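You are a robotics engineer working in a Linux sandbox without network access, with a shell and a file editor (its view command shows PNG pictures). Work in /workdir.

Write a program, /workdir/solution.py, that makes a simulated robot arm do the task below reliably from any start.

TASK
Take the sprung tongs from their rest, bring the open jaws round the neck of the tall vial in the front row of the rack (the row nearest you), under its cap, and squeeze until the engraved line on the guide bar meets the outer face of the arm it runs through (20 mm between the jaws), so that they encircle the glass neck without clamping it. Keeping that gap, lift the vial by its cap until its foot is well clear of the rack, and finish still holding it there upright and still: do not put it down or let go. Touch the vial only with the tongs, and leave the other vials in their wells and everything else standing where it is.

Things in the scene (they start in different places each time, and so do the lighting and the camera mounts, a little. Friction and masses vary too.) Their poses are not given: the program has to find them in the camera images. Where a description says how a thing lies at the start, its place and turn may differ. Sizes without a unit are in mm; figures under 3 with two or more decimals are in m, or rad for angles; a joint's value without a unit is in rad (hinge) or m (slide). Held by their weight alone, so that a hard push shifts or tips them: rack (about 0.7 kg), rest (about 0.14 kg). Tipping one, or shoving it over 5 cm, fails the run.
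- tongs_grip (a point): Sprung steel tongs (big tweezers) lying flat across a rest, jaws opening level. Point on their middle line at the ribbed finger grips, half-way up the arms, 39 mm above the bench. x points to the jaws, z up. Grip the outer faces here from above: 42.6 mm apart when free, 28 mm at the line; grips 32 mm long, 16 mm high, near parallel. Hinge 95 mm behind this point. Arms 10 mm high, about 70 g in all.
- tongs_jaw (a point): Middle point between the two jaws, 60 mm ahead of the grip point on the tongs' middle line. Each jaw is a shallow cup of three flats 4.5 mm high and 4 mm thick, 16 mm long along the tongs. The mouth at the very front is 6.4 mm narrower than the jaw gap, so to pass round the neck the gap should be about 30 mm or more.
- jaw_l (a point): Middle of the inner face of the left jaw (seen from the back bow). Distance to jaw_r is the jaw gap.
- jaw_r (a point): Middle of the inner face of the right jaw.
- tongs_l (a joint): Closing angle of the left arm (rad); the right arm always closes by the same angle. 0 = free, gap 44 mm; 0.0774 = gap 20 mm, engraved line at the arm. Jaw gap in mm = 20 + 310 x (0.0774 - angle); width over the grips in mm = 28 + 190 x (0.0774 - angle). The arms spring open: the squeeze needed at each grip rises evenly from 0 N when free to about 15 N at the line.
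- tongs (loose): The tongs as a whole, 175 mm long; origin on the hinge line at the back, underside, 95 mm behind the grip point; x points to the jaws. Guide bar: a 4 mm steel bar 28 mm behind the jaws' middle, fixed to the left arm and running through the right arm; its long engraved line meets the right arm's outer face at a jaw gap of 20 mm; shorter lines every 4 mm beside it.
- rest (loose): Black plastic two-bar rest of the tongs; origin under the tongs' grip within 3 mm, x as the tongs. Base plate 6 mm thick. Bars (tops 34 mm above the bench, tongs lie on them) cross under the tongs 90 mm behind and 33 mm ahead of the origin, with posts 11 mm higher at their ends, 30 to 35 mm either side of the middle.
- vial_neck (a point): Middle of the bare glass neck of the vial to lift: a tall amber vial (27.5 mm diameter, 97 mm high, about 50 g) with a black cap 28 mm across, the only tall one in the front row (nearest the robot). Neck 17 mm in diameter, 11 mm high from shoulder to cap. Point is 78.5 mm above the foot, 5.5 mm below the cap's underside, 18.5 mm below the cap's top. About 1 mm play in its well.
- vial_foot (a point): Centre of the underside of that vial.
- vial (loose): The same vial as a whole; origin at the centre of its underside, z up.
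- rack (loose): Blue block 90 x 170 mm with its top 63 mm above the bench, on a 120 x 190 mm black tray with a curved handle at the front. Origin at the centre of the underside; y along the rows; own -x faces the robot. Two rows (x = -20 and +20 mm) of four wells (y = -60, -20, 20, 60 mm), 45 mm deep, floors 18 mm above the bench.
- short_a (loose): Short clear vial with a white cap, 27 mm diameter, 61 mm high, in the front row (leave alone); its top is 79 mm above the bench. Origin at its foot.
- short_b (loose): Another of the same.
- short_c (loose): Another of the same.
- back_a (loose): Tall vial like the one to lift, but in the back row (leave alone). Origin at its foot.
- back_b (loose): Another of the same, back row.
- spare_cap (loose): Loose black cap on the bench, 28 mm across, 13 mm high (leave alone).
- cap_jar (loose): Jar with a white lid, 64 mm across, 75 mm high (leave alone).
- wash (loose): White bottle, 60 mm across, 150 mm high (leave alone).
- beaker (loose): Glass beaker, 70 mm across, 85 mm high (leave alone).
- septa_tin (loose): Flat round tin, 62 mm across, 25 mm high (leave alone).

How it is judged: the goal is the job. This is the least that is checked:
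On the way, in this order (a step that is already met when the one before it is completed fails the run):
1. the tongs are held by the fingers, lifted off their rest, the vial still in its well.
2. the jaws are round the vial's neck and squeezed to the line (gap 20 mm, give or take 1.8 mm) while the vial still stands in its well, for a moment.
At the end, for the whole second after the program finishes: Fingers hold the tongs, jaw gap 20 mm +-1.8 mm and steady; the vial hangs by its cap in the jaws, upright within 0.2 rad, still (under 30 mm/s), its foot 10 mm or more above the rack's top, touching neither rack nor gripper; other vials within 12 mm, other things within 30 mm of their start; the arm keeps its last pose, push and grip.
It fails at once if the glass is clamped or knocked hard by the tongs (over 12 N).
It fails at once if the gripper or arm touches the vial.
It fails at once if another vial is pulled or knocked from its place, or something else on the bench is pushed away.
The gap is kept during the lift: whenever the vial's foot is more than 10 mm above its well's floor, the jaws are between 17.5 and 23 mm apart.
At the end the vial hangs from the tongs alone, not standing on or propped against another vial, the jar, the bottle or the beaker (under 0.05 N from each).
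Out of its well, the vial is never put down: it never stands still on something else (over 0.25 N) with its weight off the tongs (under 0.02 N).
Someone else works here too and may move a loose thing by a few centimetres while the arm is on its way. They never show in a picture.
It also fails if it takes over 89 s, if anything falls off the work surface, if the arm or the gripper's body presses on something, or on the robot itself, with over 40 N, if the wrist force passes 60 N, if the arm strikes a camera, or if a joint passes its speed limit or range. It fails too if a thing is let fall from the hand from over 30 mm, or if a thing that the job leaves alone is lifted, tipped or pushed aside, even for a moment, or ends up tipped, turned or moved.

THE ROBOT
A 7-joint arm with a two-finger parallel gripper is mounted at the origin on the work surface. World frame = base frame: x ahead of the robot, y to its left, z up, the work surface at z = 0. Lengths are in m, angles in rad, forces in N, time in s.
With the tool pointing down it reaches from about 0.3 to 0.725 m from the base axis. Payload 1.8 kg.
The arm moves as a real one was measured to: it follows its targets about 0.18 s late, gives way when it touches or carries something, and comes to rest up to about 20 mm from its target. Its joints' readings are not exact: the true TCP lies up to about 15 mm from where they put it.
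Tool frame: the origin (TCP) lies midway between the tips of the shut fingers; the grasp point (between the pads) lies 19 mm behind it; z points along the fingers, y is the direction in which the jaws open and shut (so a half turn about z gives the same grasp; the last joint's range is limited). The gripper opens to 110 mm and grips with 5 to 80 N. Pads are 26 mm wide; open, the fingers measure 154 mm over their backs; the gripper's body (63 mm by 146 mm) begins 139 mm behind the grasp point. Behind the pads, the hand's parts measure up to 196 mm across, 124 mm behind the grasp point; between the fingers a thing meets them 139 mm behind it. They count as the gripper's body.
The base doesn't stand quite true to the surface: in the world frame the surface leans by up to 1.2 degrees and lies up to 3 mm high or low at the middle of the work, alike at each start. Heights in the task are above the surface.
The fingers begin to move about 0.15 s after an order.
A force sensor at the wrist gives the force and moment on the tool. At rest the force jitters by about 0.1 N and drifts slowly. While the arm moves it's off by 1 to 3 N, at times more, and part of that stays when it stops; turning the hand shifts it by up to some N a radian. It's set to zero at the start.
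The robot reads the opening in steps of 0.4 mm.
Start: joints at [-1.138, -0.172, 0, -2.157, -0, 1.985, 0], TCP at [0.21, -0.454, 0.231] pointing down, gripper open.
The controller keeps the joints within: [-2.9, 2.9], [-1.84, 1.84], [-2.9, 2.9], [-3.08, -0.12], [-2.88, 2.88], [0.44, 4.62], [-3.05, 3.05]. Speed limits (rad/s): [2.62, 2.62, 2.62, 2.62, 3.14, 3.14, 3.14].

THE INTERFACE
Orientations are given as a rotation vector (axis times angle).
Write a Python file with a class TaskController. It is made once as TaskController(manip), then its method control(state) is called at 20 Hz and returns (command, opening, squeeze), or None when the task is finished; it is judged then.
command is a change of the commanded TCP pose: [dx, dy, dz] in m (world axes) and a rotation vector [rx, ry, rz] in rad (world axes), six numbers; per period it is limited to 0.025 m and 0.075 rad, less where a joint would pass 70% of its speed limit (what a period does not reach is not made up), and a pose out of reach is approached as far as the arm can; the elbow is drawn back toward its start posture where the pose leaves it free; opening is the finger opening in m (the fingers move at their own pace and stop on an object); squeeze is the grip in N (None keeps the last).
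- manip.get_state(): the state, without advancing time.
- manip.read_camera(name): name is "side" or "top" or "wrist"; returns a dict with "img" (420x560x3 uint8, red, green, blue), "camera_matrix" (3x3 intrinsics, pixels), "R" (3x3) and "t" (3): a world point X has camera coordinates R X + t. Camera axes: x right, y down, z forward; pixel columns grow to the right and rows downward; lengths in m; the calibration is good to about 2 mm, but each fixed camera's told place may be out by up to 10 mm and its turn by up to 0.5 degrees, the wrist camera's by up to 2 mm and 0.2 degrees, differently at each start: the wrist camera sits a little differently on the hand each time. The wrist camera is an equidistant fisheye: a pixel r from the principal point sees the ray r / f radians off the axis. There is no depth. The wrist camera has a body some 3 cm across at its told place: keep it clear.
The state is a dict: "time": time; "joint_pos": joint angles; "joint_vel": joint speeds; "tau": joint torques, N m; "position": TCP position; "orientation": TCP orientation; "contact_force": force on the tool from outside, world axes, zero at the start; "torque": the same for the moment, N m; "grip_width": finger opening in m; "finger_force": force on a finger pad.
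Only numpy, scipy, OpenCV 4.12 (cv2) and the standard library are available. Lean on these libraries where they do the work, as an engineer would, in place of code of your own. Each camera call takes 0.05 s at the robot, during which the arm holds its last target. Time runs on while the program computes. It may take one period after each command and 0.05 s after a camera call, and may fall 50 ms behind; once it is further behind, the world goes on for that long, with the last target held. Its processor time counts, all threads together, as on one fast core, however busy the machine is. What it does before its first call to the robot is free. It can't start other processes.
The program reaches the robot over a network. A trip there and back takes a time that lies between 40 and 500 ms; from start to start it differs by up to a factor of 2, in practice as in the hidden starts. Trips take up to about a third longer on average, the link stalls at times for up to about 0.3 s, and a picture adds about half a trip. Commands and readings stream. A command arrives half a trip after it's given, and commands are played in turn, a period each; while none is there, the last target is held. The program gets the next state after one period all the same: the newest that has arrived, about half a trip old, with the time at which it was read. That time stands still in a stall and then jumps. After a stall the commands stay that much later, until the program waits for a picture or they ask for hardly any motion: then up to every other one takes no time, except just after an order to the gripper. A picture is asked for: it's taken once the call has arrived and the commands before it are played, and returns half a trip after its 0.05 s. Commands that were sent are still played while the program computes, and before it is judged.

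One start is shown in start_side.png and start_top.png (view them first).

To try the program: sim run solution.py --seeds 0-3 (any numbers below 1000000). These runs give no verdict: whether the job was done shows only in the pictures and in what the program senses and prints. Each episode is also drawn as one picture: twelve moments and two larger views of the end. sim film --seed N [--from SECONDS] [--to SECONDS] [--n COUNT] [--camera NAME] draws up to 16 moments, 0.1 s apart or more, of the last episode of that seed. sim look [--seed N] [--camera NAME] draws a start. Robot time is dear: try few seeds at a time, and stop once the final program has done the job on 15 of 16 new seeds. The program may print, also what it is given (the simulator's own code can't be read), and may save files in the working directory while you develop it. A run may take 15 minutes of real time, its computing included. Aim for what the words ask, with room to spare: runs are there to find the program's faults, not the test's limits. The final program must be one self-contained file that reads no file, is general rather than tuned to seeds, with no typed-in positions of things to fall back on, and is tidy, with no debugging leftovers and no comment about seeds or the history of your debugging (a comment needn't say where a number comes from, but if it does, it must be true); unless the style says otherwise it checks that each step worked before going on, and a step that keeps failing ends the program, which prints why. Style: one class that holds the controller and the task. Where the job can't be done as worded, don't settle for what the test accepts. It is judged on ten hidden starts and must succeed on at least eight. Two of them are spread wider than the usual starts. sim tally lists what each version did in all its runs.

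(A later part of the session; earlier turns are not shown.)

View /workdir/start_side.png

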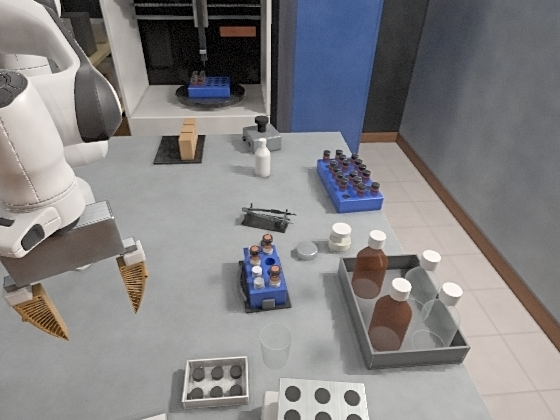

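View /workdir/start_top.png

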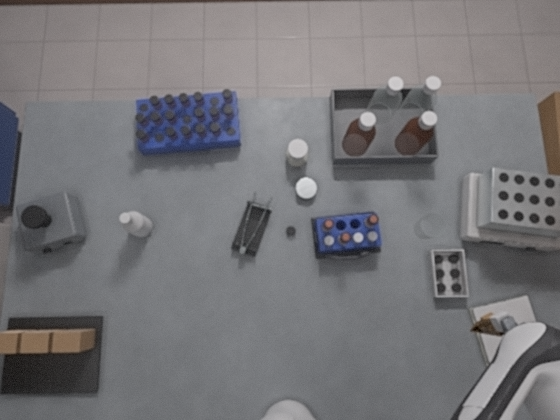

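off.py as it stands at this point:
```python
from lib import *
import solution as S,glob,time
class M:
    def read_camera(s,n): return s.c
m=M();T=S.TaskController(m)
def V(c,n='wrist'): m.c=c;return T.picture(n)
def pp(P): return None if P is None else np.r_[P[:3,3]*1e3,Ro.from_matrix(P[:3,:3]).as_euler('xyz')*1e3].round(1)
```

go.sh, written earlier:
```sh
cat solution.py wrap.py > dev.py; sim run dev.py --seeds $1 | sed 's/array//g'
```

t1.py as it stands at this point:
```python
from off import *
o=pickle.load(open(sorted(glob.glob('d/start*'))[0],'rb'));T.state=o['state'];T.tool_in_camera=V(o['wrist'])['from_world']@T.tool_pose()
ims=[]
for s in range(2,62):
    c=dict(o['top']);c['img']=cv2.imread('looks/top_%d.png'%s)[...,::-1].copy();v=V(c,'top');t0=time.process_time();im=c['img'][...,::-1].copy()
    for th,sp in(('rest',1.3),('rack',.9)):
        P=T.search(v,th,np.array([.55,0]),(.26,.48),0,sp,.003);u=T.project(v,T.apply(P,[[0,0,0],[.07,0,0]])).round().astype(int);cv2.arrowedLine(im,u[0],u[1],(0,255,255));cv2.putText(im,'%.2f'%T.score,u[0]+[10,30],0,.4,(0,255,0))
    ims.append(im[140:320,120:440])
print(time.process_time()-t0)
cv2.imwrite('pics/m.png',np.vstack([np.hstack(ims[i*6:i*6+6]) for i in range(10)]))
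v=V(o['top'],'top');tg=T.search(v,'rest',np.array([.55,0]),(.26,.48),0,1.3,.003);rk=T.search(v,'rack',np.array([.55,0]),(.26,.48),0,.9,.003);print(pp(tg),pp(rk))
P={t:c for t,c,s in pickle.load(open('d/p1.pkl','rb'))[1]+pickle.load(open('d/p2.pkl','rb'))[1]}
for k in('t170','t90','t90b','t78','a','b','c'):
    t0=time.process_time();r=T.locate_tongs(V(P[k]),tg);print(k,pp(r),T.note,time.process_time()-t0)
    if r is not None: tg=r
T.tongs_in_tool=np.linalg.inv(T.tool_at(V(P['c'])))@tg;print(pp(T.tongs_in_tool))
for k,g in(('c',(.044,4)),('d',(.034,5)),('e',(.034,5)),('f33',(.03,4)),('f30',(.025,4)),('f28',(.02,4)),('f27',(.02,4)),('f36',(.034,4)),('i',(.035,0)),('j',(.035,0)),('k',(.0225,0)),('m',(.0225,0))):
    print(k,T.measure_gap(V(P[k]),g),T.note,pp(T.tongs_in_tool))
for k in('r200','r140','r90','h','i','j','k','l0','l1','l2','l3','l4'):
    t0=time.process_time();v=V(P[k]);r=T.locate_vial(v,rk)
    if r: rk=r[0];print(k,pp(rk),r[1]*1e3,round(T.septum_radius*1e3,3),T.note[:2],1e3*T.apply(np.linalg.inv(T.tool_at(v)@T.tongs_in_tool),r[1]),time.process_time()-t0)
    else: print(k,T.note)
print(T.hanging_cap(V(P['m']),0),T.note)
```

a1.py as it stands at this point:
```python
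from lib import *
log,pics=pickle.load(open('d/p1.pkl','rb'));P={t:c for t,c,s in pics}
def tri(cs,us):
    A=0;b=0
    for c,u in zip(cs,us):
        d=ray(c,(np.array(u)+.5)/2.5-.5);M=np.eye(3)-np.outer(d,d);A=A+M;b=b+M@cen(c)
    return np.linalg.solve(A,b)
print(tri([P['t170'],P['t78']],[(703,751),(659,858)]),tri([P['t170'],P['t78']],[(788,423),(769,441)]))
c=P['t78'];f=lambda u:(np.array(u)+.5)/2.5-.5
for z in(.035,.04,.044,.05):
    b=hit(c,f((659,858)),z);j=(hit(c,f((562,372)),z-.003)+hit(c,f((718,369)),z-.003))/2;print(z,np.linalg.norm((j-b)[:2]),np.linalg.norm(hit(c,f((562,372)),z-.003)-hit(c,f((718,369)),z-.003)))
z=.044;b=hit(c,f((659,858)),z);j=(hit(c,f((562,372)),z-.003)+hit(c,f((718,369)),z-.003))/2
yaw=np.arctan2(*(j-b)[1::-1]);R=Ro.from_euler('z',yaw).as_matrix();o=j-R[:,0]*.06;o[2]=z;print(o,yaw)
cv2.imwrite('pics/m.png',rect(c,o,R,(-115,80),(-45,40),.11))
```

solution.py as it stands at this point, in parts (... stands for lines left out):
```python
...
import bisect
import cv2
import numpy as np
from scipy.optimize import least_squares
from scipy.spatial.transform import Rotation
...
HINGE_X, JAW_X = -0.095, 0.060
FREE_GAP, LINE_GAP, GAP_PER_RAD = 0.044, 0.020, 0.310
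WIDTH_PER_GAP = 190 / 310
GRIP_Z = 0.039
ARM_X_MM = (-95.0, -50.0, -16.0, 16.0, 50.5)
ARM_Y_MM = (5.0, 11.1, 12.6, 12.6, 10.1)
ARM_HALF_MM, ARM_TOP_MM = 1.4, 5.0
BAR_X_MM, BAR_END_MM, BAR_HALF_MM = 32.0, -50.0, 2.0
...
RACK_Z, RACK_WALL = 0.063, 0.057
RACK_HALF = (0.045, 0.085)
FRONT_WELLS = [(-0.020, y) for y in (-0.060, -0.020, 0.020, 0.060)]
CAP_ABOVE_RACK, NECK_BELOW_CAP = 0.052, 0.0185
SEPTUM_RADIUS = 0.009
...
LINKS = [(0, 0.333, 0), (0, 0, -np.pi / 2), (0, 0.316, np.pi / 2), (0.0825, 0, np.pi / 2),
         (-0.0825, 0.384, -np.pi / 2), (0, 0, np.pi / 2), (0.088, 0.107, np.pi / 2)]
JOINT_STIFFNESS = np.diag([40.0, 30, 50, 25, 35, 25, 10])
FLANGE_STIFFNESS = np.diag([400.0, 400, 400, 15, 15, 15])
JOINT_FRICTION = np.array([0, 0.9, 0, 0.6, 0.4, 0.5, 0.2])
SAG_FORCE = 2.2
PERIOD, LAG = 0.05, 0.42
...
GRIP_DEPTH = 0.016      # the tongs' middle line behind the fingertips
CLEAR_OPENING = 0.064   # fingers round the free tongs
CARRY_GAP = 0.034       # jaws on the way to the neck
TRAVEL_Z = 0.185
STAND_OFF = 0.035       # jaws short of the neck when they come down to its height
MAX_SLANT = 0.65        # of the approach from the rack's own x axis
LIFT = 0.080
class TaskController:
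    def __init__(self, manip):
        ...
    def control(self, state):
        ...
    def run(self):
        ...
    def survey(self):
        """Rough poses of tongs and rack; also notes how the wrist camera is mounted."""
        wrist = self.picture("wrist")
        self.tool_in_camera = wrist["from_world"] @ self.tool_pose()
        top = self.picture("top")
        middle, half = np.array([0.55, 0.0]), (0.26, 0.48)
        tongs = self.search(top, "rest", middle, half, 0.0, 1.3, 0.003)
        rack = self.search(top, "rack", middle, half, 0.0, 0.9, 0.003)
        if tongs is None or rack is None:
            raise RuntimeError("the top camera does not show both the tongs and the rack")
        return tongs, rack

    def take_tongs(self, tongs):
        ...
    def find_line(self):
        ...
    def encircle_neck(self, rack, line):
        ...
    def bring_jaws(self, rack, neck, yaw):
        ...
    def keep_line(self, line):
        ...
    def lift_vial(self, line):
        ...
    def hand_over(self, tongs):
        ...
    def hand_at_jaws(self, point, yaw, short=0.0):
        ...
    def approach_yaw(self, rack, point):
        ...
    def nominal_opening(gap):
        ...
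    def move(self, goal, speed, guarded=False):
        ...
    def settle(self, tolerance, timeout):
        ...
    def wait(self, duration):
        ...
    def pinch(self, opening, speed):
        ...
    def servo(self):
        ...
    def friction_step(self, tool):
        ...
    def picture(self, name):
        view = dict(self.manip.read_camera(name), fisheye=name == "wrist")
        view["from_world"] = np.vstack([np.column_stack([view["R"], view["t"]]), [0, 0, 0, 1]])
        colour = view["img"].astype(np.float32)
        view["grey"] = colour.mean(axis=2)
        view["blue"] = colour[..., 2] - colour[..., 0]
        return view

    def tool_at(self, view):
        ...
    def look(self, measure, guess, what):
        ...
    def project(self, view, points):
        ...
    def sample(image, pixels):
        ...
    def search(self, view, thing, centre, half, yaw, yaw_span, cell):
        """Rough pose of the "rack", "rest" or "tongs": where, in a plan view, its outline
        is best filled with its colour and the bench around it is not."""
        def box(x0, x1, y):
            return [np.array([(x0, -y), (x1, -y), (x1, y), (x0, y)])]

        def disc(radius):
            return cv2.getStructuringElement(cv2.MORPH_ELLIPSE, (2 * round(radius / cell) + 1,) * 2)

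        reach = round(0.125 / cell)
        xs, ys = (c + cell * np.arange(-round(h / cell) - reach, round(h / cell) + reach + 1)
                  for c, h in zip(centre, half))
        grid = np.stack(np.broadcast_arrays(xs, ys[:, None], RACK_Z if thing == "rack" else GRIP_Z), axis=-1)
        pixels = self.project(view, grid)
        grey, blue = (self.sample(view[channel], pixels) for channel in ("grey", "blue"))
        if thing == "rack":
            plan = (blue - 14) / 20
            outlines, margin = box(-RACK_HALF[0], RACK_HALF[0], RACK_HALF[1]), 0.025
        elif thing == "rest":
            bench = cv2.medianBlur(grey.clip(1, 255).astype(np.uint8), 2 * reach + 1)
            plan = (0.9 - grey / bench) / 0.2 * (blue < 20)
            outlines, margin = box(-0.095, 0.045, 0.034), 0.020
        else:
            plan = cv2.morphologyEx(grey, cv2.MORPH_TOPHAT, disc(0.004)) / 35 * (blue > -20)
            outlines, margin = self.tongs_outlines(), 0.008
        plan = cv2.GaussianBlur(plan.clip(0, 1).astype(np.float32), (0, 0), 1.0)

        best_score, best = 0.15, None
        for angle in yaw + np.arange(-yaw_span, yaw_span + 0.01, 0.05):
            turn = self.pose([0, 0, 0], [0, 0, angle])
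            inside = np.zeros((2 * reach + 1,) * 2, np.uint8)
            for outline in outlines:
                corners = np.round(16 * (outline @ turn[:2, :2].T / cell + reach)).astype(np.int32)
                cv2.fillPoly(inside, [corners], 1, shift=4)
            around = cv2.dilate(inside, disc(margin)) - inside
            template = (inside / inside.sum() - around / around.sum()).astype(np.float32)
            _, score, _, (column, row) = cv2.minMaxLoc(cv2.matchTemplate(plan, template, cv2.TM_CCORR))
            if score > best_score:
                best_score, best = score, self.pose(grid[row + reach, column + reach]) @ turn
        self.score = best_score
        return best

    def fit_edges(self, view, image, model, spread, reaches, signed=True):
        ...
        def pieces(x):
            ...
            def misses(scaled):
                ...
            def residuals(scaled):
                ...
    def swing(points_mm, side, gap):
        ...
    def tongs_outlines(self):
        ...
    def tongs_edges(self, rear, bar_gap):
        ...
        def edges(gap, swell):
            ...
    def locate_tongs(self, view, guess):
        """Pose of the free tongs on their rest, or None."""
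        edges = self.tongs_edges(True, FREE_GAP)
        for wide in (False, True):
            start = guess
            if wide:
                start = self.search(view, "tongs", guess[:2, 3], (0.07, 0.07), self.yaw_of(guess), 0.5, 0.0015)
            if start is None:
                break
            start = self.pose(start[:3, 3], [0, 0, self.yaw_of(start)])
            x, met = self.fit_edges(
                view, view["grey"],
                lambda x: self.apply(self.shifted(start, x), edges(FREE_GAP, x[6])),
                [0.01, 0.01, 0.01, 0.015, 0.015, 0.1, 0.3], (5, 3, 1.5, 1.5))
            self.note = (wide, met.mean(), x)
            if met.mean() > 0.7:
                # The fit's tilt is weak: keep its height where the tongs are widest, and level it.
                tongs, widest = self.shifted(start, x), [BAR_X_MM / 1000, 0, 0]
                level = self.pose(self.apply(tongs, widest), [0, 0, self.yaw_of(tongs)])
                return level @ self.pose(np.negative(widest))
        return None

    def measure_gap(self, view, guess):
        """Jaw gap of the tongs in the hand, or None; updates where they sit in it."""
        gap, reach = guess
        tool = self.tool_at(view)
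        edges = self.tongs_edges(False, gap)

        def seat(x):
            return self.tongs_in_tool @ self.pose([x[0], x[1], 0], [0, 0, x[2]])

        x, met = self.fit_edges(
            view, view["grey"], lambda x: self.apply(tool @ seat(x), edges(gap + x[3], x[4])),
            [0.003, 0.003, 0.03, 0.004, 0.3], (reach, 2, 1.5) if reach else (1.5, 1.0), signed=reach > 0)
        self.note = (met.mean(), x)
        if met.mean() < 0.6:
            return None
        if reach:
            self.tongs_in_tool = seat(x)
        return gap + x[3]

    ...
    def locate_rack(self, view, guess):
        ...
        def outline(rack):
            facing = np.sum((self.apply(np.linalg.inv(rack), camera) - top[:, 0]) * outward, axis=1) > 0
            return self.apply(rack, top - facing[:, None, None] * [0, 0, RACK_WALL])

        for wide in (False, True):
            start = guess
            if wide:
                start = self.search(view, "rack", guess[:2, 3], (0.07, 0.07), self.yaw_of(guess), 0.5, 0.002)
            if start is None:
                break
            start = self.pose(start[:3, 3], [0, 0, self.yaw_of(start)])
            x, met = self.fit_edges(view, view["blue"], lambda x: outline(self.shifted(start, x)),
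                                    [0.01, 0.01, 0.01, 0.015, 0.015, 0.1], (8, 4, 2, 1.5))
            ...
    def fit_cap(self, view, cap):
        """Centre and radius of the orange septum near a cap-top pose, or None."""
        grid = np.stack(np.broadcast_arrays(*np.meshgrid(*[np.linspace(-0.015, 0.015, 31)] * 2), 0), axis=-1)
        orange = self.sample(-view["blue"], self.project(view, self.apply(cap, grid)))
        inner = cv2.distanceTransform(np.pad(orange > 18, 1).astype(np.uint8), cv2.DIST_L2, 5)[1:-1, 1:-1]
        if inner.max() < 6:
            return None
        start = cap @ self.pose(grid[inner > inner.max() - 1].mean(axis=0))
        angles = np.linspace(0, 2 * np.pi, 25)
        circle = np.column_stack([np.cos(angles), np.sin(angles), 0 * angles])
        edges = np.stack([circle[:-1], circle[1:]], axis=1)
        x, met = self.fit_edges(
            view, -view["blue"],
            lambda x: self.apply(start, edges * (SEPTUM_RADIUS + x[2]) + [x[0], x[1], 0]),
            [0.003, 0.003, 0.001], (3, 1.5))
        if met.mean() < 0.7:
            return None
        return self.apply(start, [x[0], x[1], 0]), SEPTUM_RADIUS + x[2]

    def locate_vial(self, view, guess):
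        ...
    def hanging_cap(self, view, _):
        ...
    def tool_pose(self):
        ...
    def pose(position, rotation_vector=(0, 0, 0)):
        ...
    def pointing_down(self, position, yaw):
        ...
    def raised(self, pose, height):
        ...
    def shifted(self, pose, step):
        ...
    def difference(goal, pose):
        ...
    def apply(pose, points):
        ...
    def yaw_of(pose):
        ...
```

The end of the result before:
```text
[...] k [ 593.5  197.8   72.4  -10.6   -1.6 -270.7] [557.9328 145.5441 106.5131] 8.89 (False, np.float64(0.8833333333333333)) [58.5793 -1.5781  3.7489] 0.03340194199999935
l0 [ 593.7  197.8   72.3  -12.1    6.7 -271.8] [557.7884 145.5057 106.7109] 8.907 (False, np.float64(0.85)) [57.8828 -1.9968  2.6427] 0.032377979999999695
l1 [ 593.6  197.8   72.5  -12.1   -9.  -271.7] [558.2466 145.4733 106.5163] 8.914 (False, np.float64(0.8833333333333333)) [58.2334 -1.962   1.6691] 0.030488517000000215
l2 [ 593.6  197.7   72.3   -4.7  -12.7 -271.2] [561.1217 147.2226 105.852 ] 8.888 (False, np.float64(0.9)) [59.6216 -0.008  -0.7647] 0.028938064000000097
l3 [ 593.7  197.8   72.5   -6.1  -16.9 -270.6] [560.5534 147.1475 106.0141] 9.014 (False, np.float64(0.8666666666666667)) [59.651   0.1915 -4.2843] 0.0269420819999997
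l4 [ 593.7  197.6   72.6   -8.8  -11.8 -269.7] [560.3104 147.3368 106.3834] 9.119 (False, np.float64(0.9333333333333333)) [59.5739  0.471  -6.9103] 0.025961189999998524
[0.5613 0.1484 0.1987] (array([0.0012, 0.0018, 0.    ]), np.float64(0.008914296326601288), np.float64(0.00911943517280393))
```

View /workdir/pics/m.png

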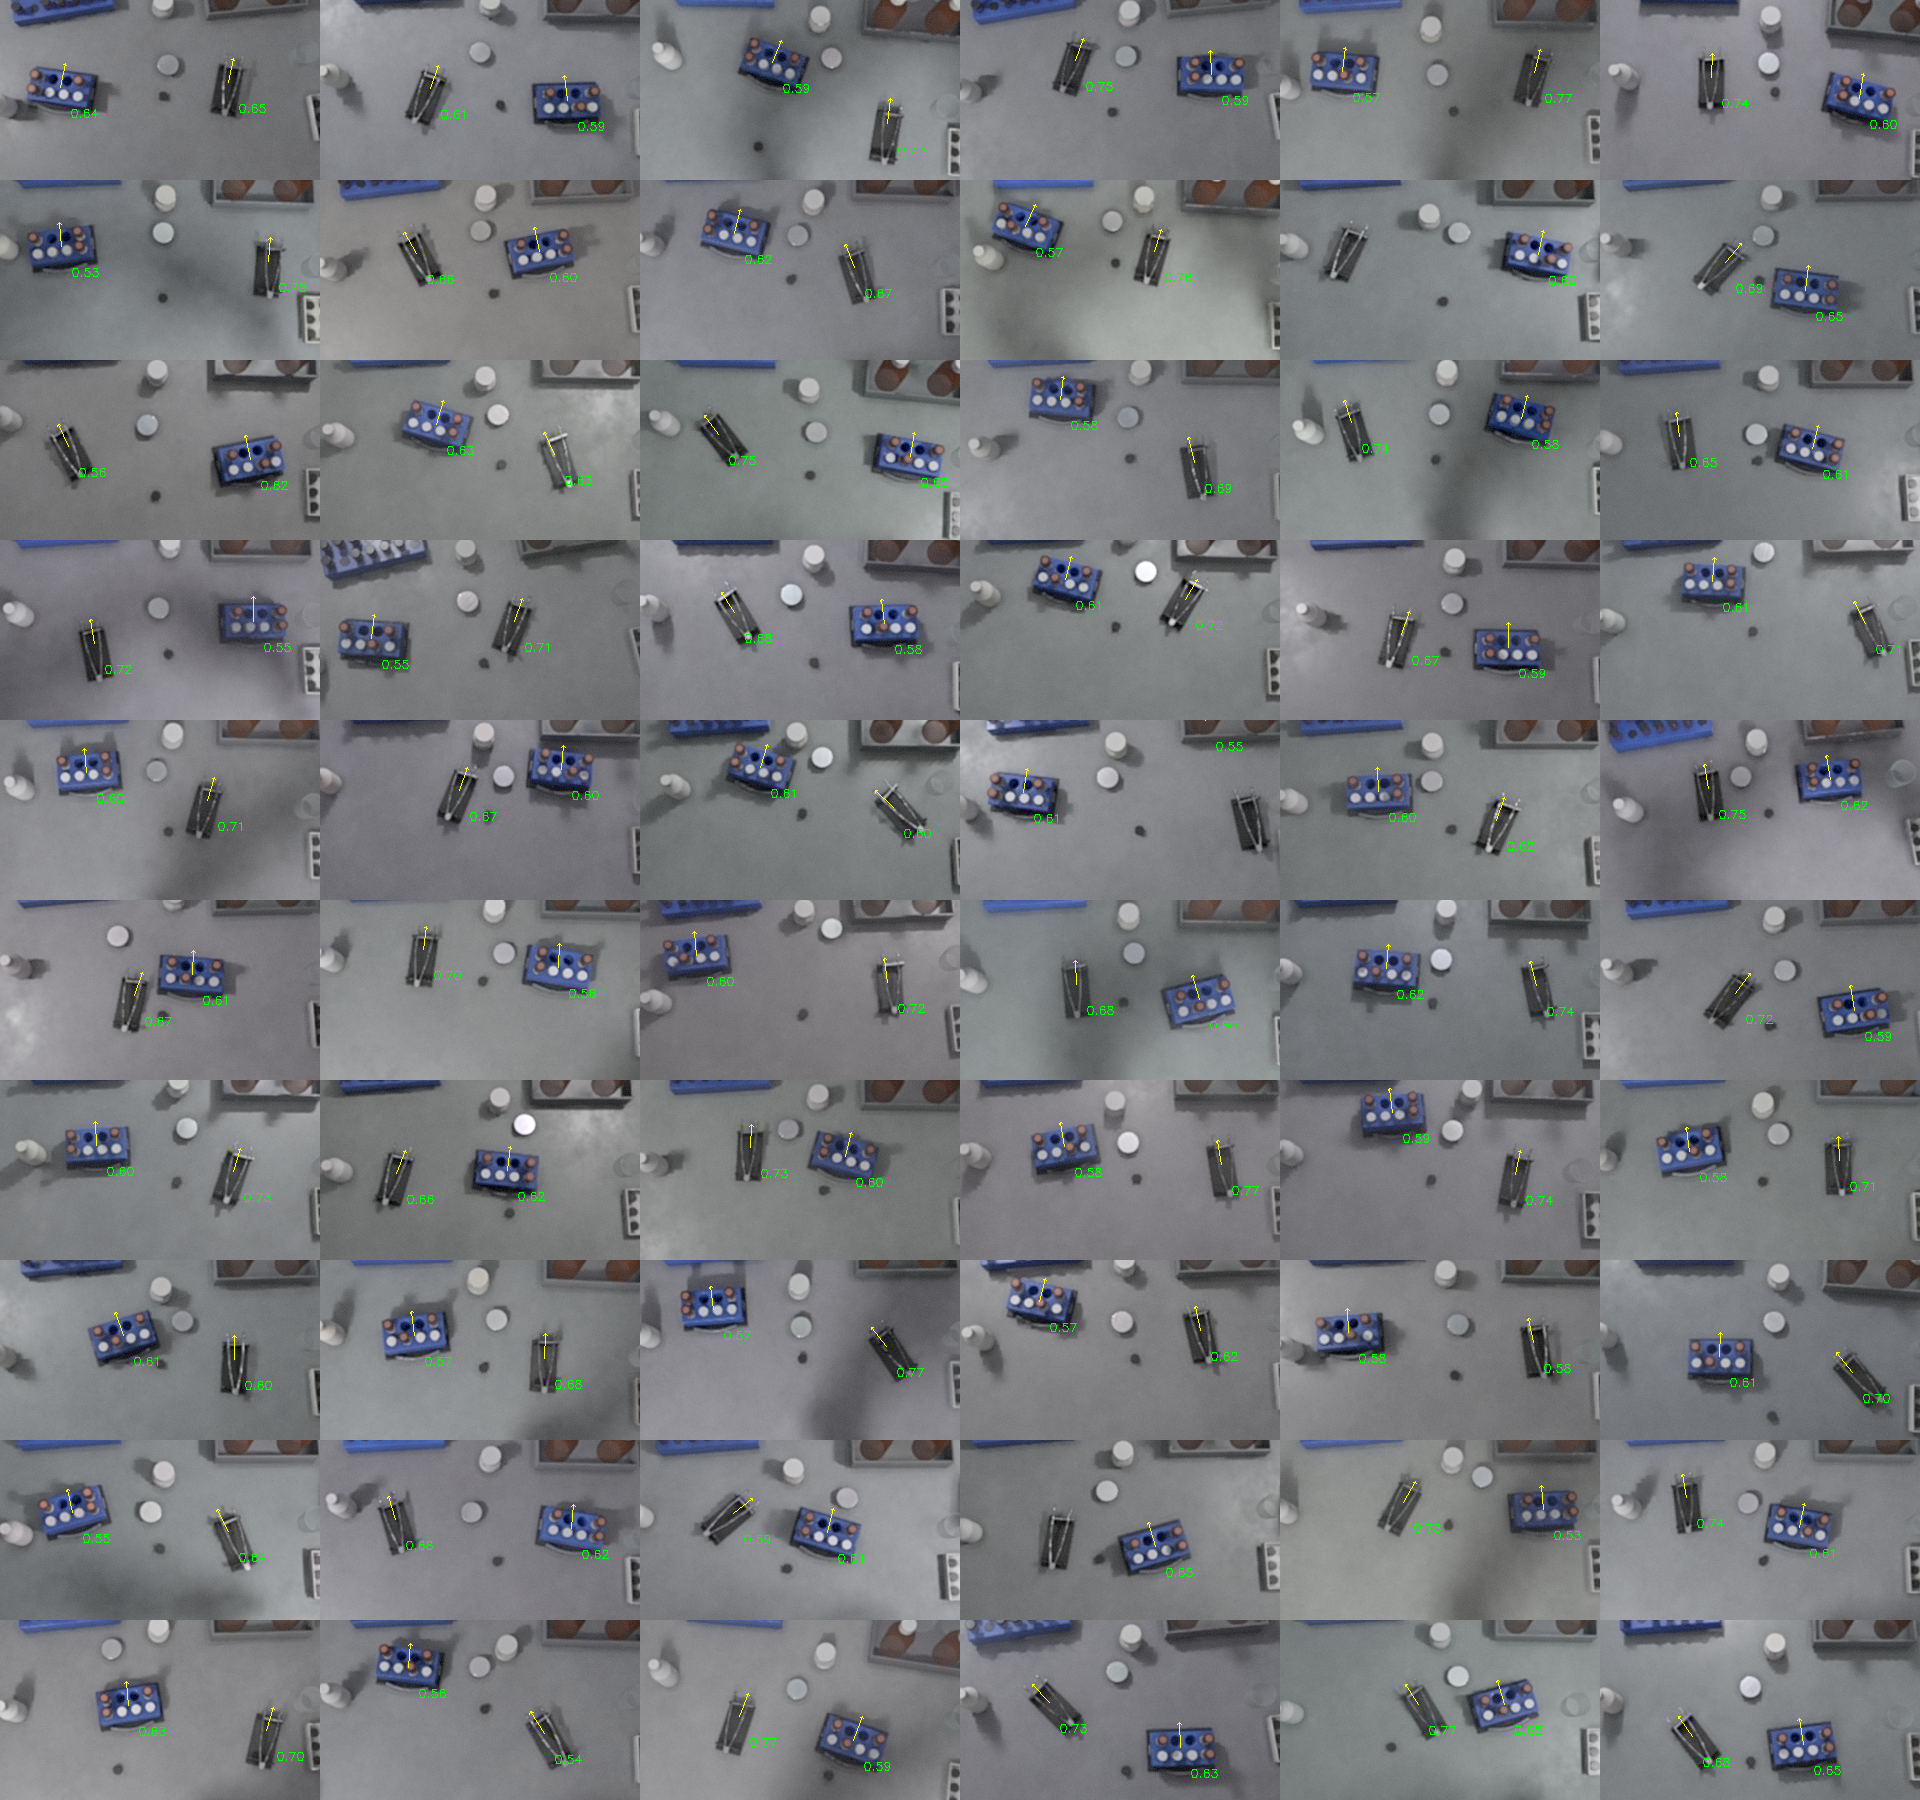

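```bash
cd /workdir; python3 - <<'E'
s=open('solution.py').read()
s=s.replace('''            plan = (0.9 - grey / bench) / 0.2 * (blue < 20)
''','''            within_reach = np.linalg.norm(grid[..., :2], axis=-1) < 0.80
            darkness = 0.85 - cv2.morphologyEx(grey, cv2.MORPH_OPEN, disc(0.006)) / bench
            plan = darkness / 0.2 * (np.abs(blue) < 16) * within_reach
''')
s=s.replace('''        grid = np.stack(np.broadcast_arrays(xs, ys[:, None], RACK_Z if thing == "rack" else GRIP_Z), axis=-1)
''','''        height = {"rack": RACK_Z, "rest": 0.0, "tongs": GRIP_Z}[thing]
        grid = np.stack(np.broadcast_arrays(xs, ys[:, None], height), axis=-1)
''')
s=s.replace('''        tongs = self.search(top, "rest"''','''        rest = self.search(top, "rest"''').replace("if tongs is None or rack is None","if rest is None or rack is None").replace("        return tongs, rack\n","        return self.raised(rest, GRIP_Z), rack\n")
open('solution.py','w').write(s)
E
cat > t2.py <<'E'
from off import *
o=pickle.load(open(sorted(glob.glob('d/start*'))[0],'rb'));R=[]
for s in range(2,62):
    c=dict(o['top']);c['img']=cv2.imread('looks/top_%d.png'%s)[...,::-1].copy();v=V(c,'top')
    P=T.search(v,'rest',np.array([.55,0]),(.26,.48),0,1.3,.003);R.append([*P[:2,3],T.yaw_of(P),T.score])
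R=np.array(R);print(R.min(0),R.max(0),np.sort(R[:,3])[:5],np.hypot(R[:,0],R[:,1]).max())
P={t:c for t,c,s in pickle.load(open('d/p2.pkl','rb'))[1]}
c=P['j'];a=rect(c,np.array([.5935,.1979,.0723]),Ro.from_euler('xyz',[-.008,-.005,-.2695+0]).as_matrix()@Ro.from_euler('z',-np.pi/2).as_matrix(),(-100,105),(-60,60),.125,5)
b=cv2.cvtColor(cv2.convertScaleAbs(V(c)['blue'].clip(0)*2.5),8)[:170,90:350]
cv2.imwrite('pics/m.png',np.vstack([a,cv2.resize(b,(a.shape[1],a.shape[1]*170//260),interpolation=0)]))
E
python3 t2.py
```

View /workdir/pics/m.png

```text
[ 0.43   -0.36   -0.9     0.6573] [0.664  0.279  0.75   0.8166] [0.6573 0.6642 0.6688 0.69   0.696 ] 0.6864196966870925
```

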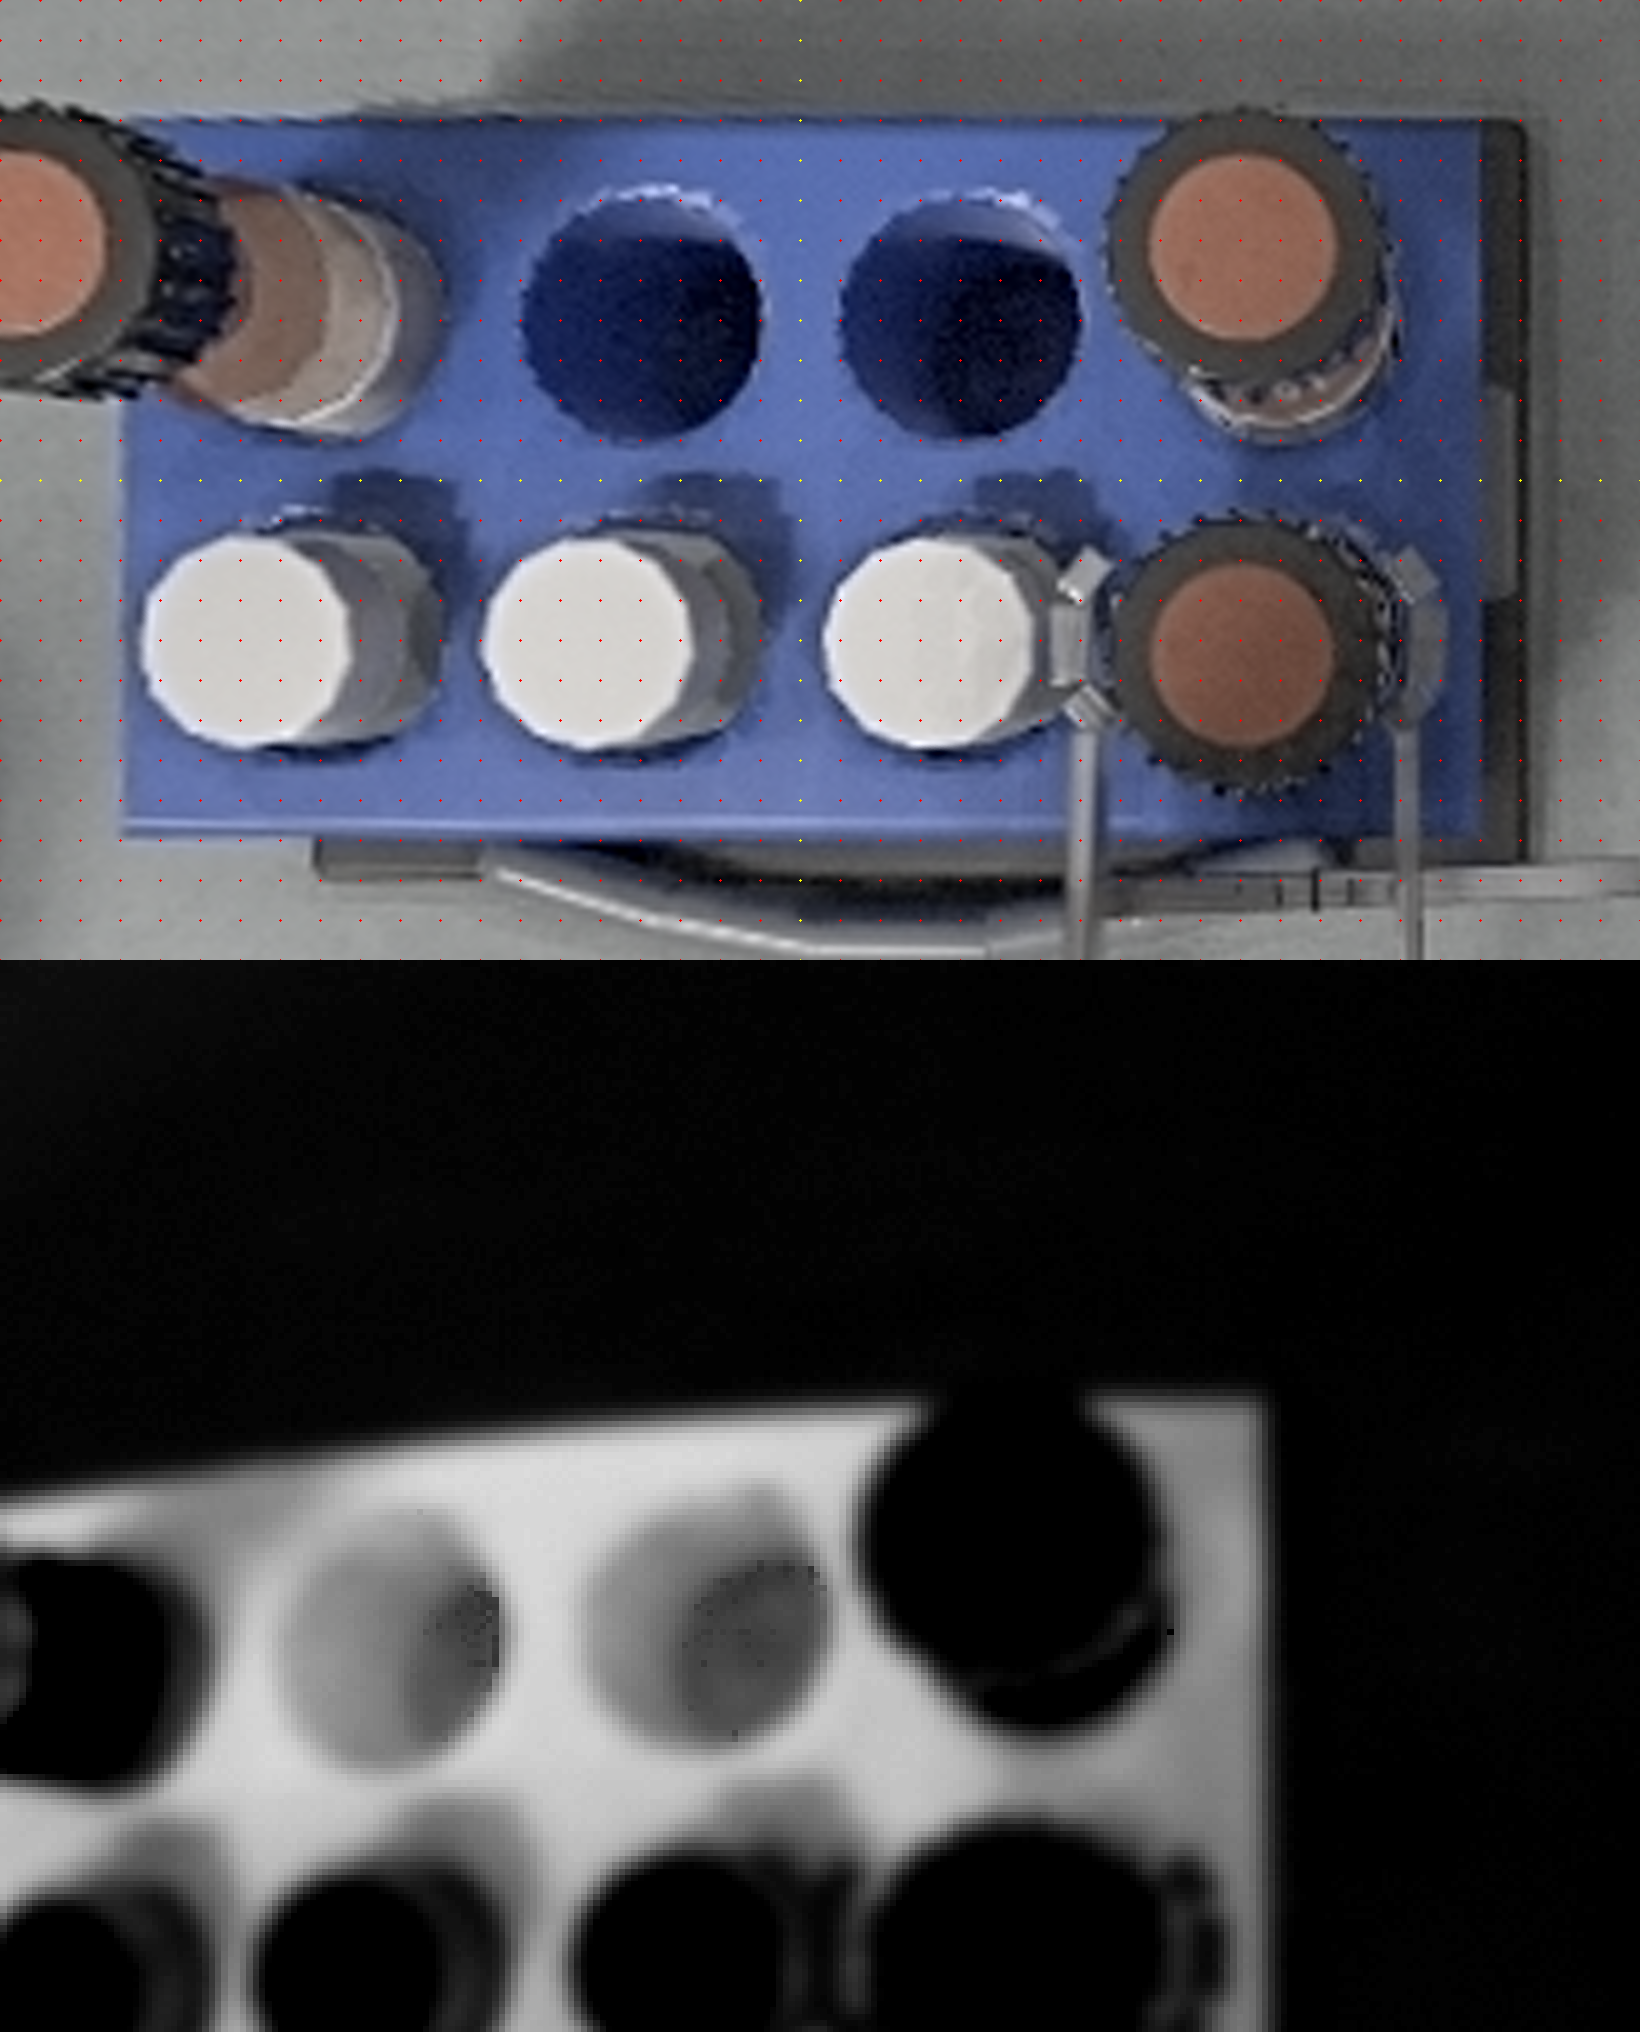

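```bash
cd /workdir; python3 - <<'E'
s=open('solution.py').read()
s=s.replace('''            view, -view["blue"],
''','''            view, view["grey"],
''').replace("[0.003, 0.003, 0.001], (3, 1.5))","[0.003, 0.003, 0.001], (2.5, 1.5))")
s=s.replace('''colour.mean(axis=2)''','''cv2.cvtColor(colour, cv2.COLOR_RGB2GRAY)''')
s=s.replace("[0.01, 0.01, 0.01, 0.015, 0.015, 0.1], (8, 4, 2, 1.5)","[0.01, 0.01, 0.01, 0.008, 0.008, 0.1], (8, 4, 2, 1.5)")
open('solution.py','w').write(s)
E
python3 t1.py | cut -c1-190 | tail -13; bash go.sh 0-2
```

```text
r200 [ 596.7  194.9   73.5  -13.4   -7.  -276.5] [560.7923 143.1585 107.6472] 8.934 (False, np.float64(0.8833333333333333)) [  84.6212    1.36   -104.4549] 0.02701731400000007
r140 [ 595.1  197.7   71.9    9.   -28.7 -268.2] [560.2207 146.0025 104.2807] 9.038 (False, np.float64(0.8666666666666667)) [106.8276   3.834  -44.7466] 0.02670517299999986
r90 [ 593.1  199.4   72.2    9.7  -44.3 -270.5] [559.2439 147.2719 104.375 ] 8.983 (False, np.float64(0.8333333333333334)) [106.9935   3.1212   6.3233] 0.027014730999999514
h [ 595.7  196.5   72.9    3.1  -33.8 -272.9] [560.9919 144.8191 105.5399] 9.009 (False, np.float64(0.8833333333333333)) [104.8135  -1.89   -78.017 ] 0.025703129000000047
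i [ 593.2  199.4   72.1   11.4  -31.9 -268.3] [558.9154 147.4254 104.3629] 9.02 (False, np.float64(0.8666666666666667)) [98.7003 -0.2088  5.1834] 0.02635747300000091
j [ 593.5  197.9   72.3   -7.9   -3.4 -269.5] [557.9439 145.6487 106.223 ] 8.893 (False, np.float64(0.8666666666666667)) [58.6337 -1.5763  3.4682] 0.03009221800000006
k [ 593.5  197.8   72.4   -9.6   -1.9 -270.5] [557.9302 145.5924 106.3907] 8.911 (False, np.float64(0.8833333333333333)) [58.5636 -1.5325  3.6283] 0.027200600000000463
l0 [ 593.6  197.8   72.3  -11.3    1.1 -271.4] [557.8773 145.5204 106.5293] 8.885 (False, np.float64(0.8333333333333334)) [57.9644 -1.9584  2.4628] 0.027697620999999728
l1 [ 593.6  197.8   72.5  -12.2   -6.2 -271.5] [558.2012 145.5011 106.572 ] 8.889 (False, np.float64(0.8833333333333333)) [58.1823 -1.9481  1.7265] 0.02719377100000031
l2 [ 593.6  197.6   72.3   -6.7   -7.1 -270.9] [560.9115 147.1682 106.1026] 8.92 (False, np.float64(0.9)) [59.4344 -0.1186 -0.5129] 0.02617378899999956
l3 [ 593.7  197.8   72.5   -7.9  -10.  -270.6] [560.3818 147.1519 106.3037] 8.981 (False, np.float64(0.8666666666666667)) [59.4848  0.1478 -3.9931] 0.027365823000000233
l4 [ 593.8  197.6   72.6   -8.7   -9.  -269.9] [560.1854 147.3392 106.4177] 9.083 (False, np.float64(0.9166666666666666)) [59.4532  0.4387 -6.8743] 0.022383902999999705
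[0.5612 0.1484 0.1987] (array([ 0.0011,  0.0017, -0.    ]), np.float64(0.008926617246775213), np.float64(0.009082607222268951))
seed 0: ran (44.9 s, 0.1 s of it while the program computed)
  peaks (forces smoothed over 0.04 s; joint_speed as a share of its limit): {'wrist_N': 1.84, 'joint_speed': 0.17}
  printed:
    4.8 tongs (([ 591.9, -231.7,   46.2,    0. ,    0. ,  318.4]), ([  2.8,   4.8,  61.5,  -2.2, -23.2]), 0.97)
    6.6 tongs (([ 591.5, -230.8,   44.8,    0. ,    0. ,  319.6]), ([-1.4, -3. , 31.2, -3.7, -1.1]), 1.0)
    10.7 tongs (([ 591.3, -229.5,   45.2,    0. ,    0. ,  320.7]), ([  0.1,  -1.3, -15.8,   0.1,  -3.5]), 0.97)
    15.0 gap 35.66 open 36.58 F 5.36 seat [ -0.6  -0.3 -15.8   0.1   7.9] 0.93
    16.6 gap 20.71 open 26.02 F 15.60 seat [ -1.6  -0.2 -15.8   0.1   2.6] 0.94
    17.5 gap 19.88 open 25.55 F 16.14 seat [ -1.5  -0.2 -15.8   0.1   3.4] 0.94
    21.8 vial (([ 596.2,  194.1,   72.2,   -1.9,   -7.4, -275.2]), ([560.56, 142.58, 105.64]), ([ 54.5 , -44.96, -93.5 ]), 8.972, [0.88, 1.0])
    23.8 vial (([ 593.7,  196.6,   71. ,   -5.5,  -11.7, -273.7]), ([558.23, 144.06, 104.62]), ([ 93.17,   1.17, -45.36]), 9.024, [0.85, 1.0])
    26.4 vial (([ 592.8,  199.3,   71.5,  -24.3,   -8.4, -269.9]), ([556.83, 144.86, 106.4 ]), ([93.51,  1.34,  2.05]), 8.927, [0.72, 1.0])
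    31.2 vial (([ 592.7,  196.5,   72. ,   -7.2,   -1.9, -269.1]), ([557.32, 144.48, 105.92]), ([60.75, -0.06, -0.54]), 8.865, [0.85, 1.0])
    33.6 gap 20.00 open 25.55 F 16.18 seat [ -1.5  -0.2 -15.8   0.1   3.4] 0.62
    42.8 hang (([62.02,  0.79, 15.25]), 8.911)
    43.1 gap 20.48 open 25.55 F 16.08 seat [ -1.5  -0.2 -15.8   0.1   3.4] 0.66
    Done at 43.5 s: the vial hangs in the jaws.
seed 1: ran (46.25 s, 0.23 s of it while the program computed)
  peaks (forces smoothed over 0.04 s; joint_speed as a share of its limit): {'wrist_N': 1.87, 'joint_speed': 0.24}
  printed:
    6.0 tongs (([500.9, 249.5,  47.8,   0. ,   0. , 297.5]), ([ 8. , 18.5, 59.9,  0.3,  2. ]), 0.97)
    8.1 tongs (([499.6, 249.5,  46.9,   0. ,   0. , 301.1]), ([-3.2, -2.1, 30.3, -7. , -1.5]), 0.97)
    11.7 tongs (([498.2, 250.3,  46.6,   0. ,   0. , 302. ]), ([ -1.4,  -1.6, -15.9,  -0.2,  -0.3]), 0.93)
    16.1 gap 35.26 open 36.58 F 5.36 seat [ -2.2  -1.7 -15.9  -0.2  -2.2] 0.87
    17.7 gap 20.94 open 26.29 F 14.89 seat [ -2.9  -1.8 -15.9  -0.2  -0.8] 0.88
    18.8 gap 20.26 open 25.66 F 15.53 seat [ -3.   -1.8 -15.9  -0.2  -1.6] 0.84
    23.0 vial (([ 429.3, -145.3,   75.9,   -0.1,   -5.1,  279.8]), ([ 416.13, -168.38,  109.29]), ([117.93, -41.67, -91.26]), 8.927, [0.85, 1.0])
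    25.8 vial (([ 427.4, -144.4,   73.5,  -11.7,   -9.2,  288.3]), ([ 414.63, -167.73,  107.01]), ([ 91.62,   0.3 , -46.56]), 8.955, [0.82, 1.0])
    28.6 vial (([ 427.3, -142.3,   73.3,   -7.8,  -15.3,  293.9]), ([ 414.56, -165.63,  106.66]), ([93.86,  1.77,  0.36]), 8.961, [0.8, 1.0])
    32.2 vial (([ 427.1, -143. ,   72.7,  -13.5,    2.1,  290.9]), ([ 414.01, -166.45,  106.49]), ([59.48, -0.96,  0.26]), 8.909, [0.72, 1.0])
    34.6 gap 20.54 open 25.66 F 15.56 seat [ -3.   -1.8 -15.9  -0.2  -1.6] 0.81
    43.9 hang (([62.09, -0.05, 15.25]), 8.924)
    44.3 gap 20.70 open 25.66 F 15.45 seat [ -3.   -1.8 -15.9  -0.2  -1.6] 0.84
    Done at 44.7 s: the vial hangs in the jaws.
seed 2: ran (26.45 s, 0.17 s of it while the program computed)
  peaks (forces smoothed over 0.04 s; joint_speed as a share of its limit): {'wrist_N': 1.8, 'joint_speed': 0.15}
  printed:
    4.2 tongs (([ 544.8, -203.2,   45.9,    0. ,    0. , -303. ]), ([  6.2,  10.7,  61.9,   0.5, -46.4]), 0.95)
    6.1 tongs (([ 544.3, -202.4,   45.7,    0. ,    0. , -303.9]), ([-2.8, -2.2, 30.2, -7.1,  1. ]), 0.95)
    10.2 tongs (([ 543.9, -200.7,   45.3,    0. ,    0. , -301.7]), ([ -1. ,  -1.9, -15.1,   0.1,  -1.8]), 0.95)
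    11.4 tongs (([ 543.9, -200.7,   45.6,    0. ,    0. , -301.8]), ([ -0.2,  -0.3, -16.6,   0.3,  -2.2]), 0.95)
    15.7 gap 35.34 open 36.58 F 5.35 seat [ -0.8  -0.2 -16.6   0.3   0.6] 0.93
    17.2 gap 20.77 open 26.24 F 15.36 seat [ -1.5  -0.3 -16.6   0.3   3.4] 0.94
    18.2 gap 20.12 open 25.72 F 15.94 seat [ -1.5  -0.3 -16.6   0.3   1.5] 0.94
    23.0 vial None
    23.5 vial None
    24.0 vial None
    24.5 vial None
    Stopped at 25.0 s: the wrist camera cannot make out the vial
seed 0 drawn, picture: /workdir/pics/film_7_0.png
seed 1 drawn, picture: /workdir/pics/film_7_1.png
seed 2 drawn, picture: /workdir/pics/film_7_2.png
3 run
```

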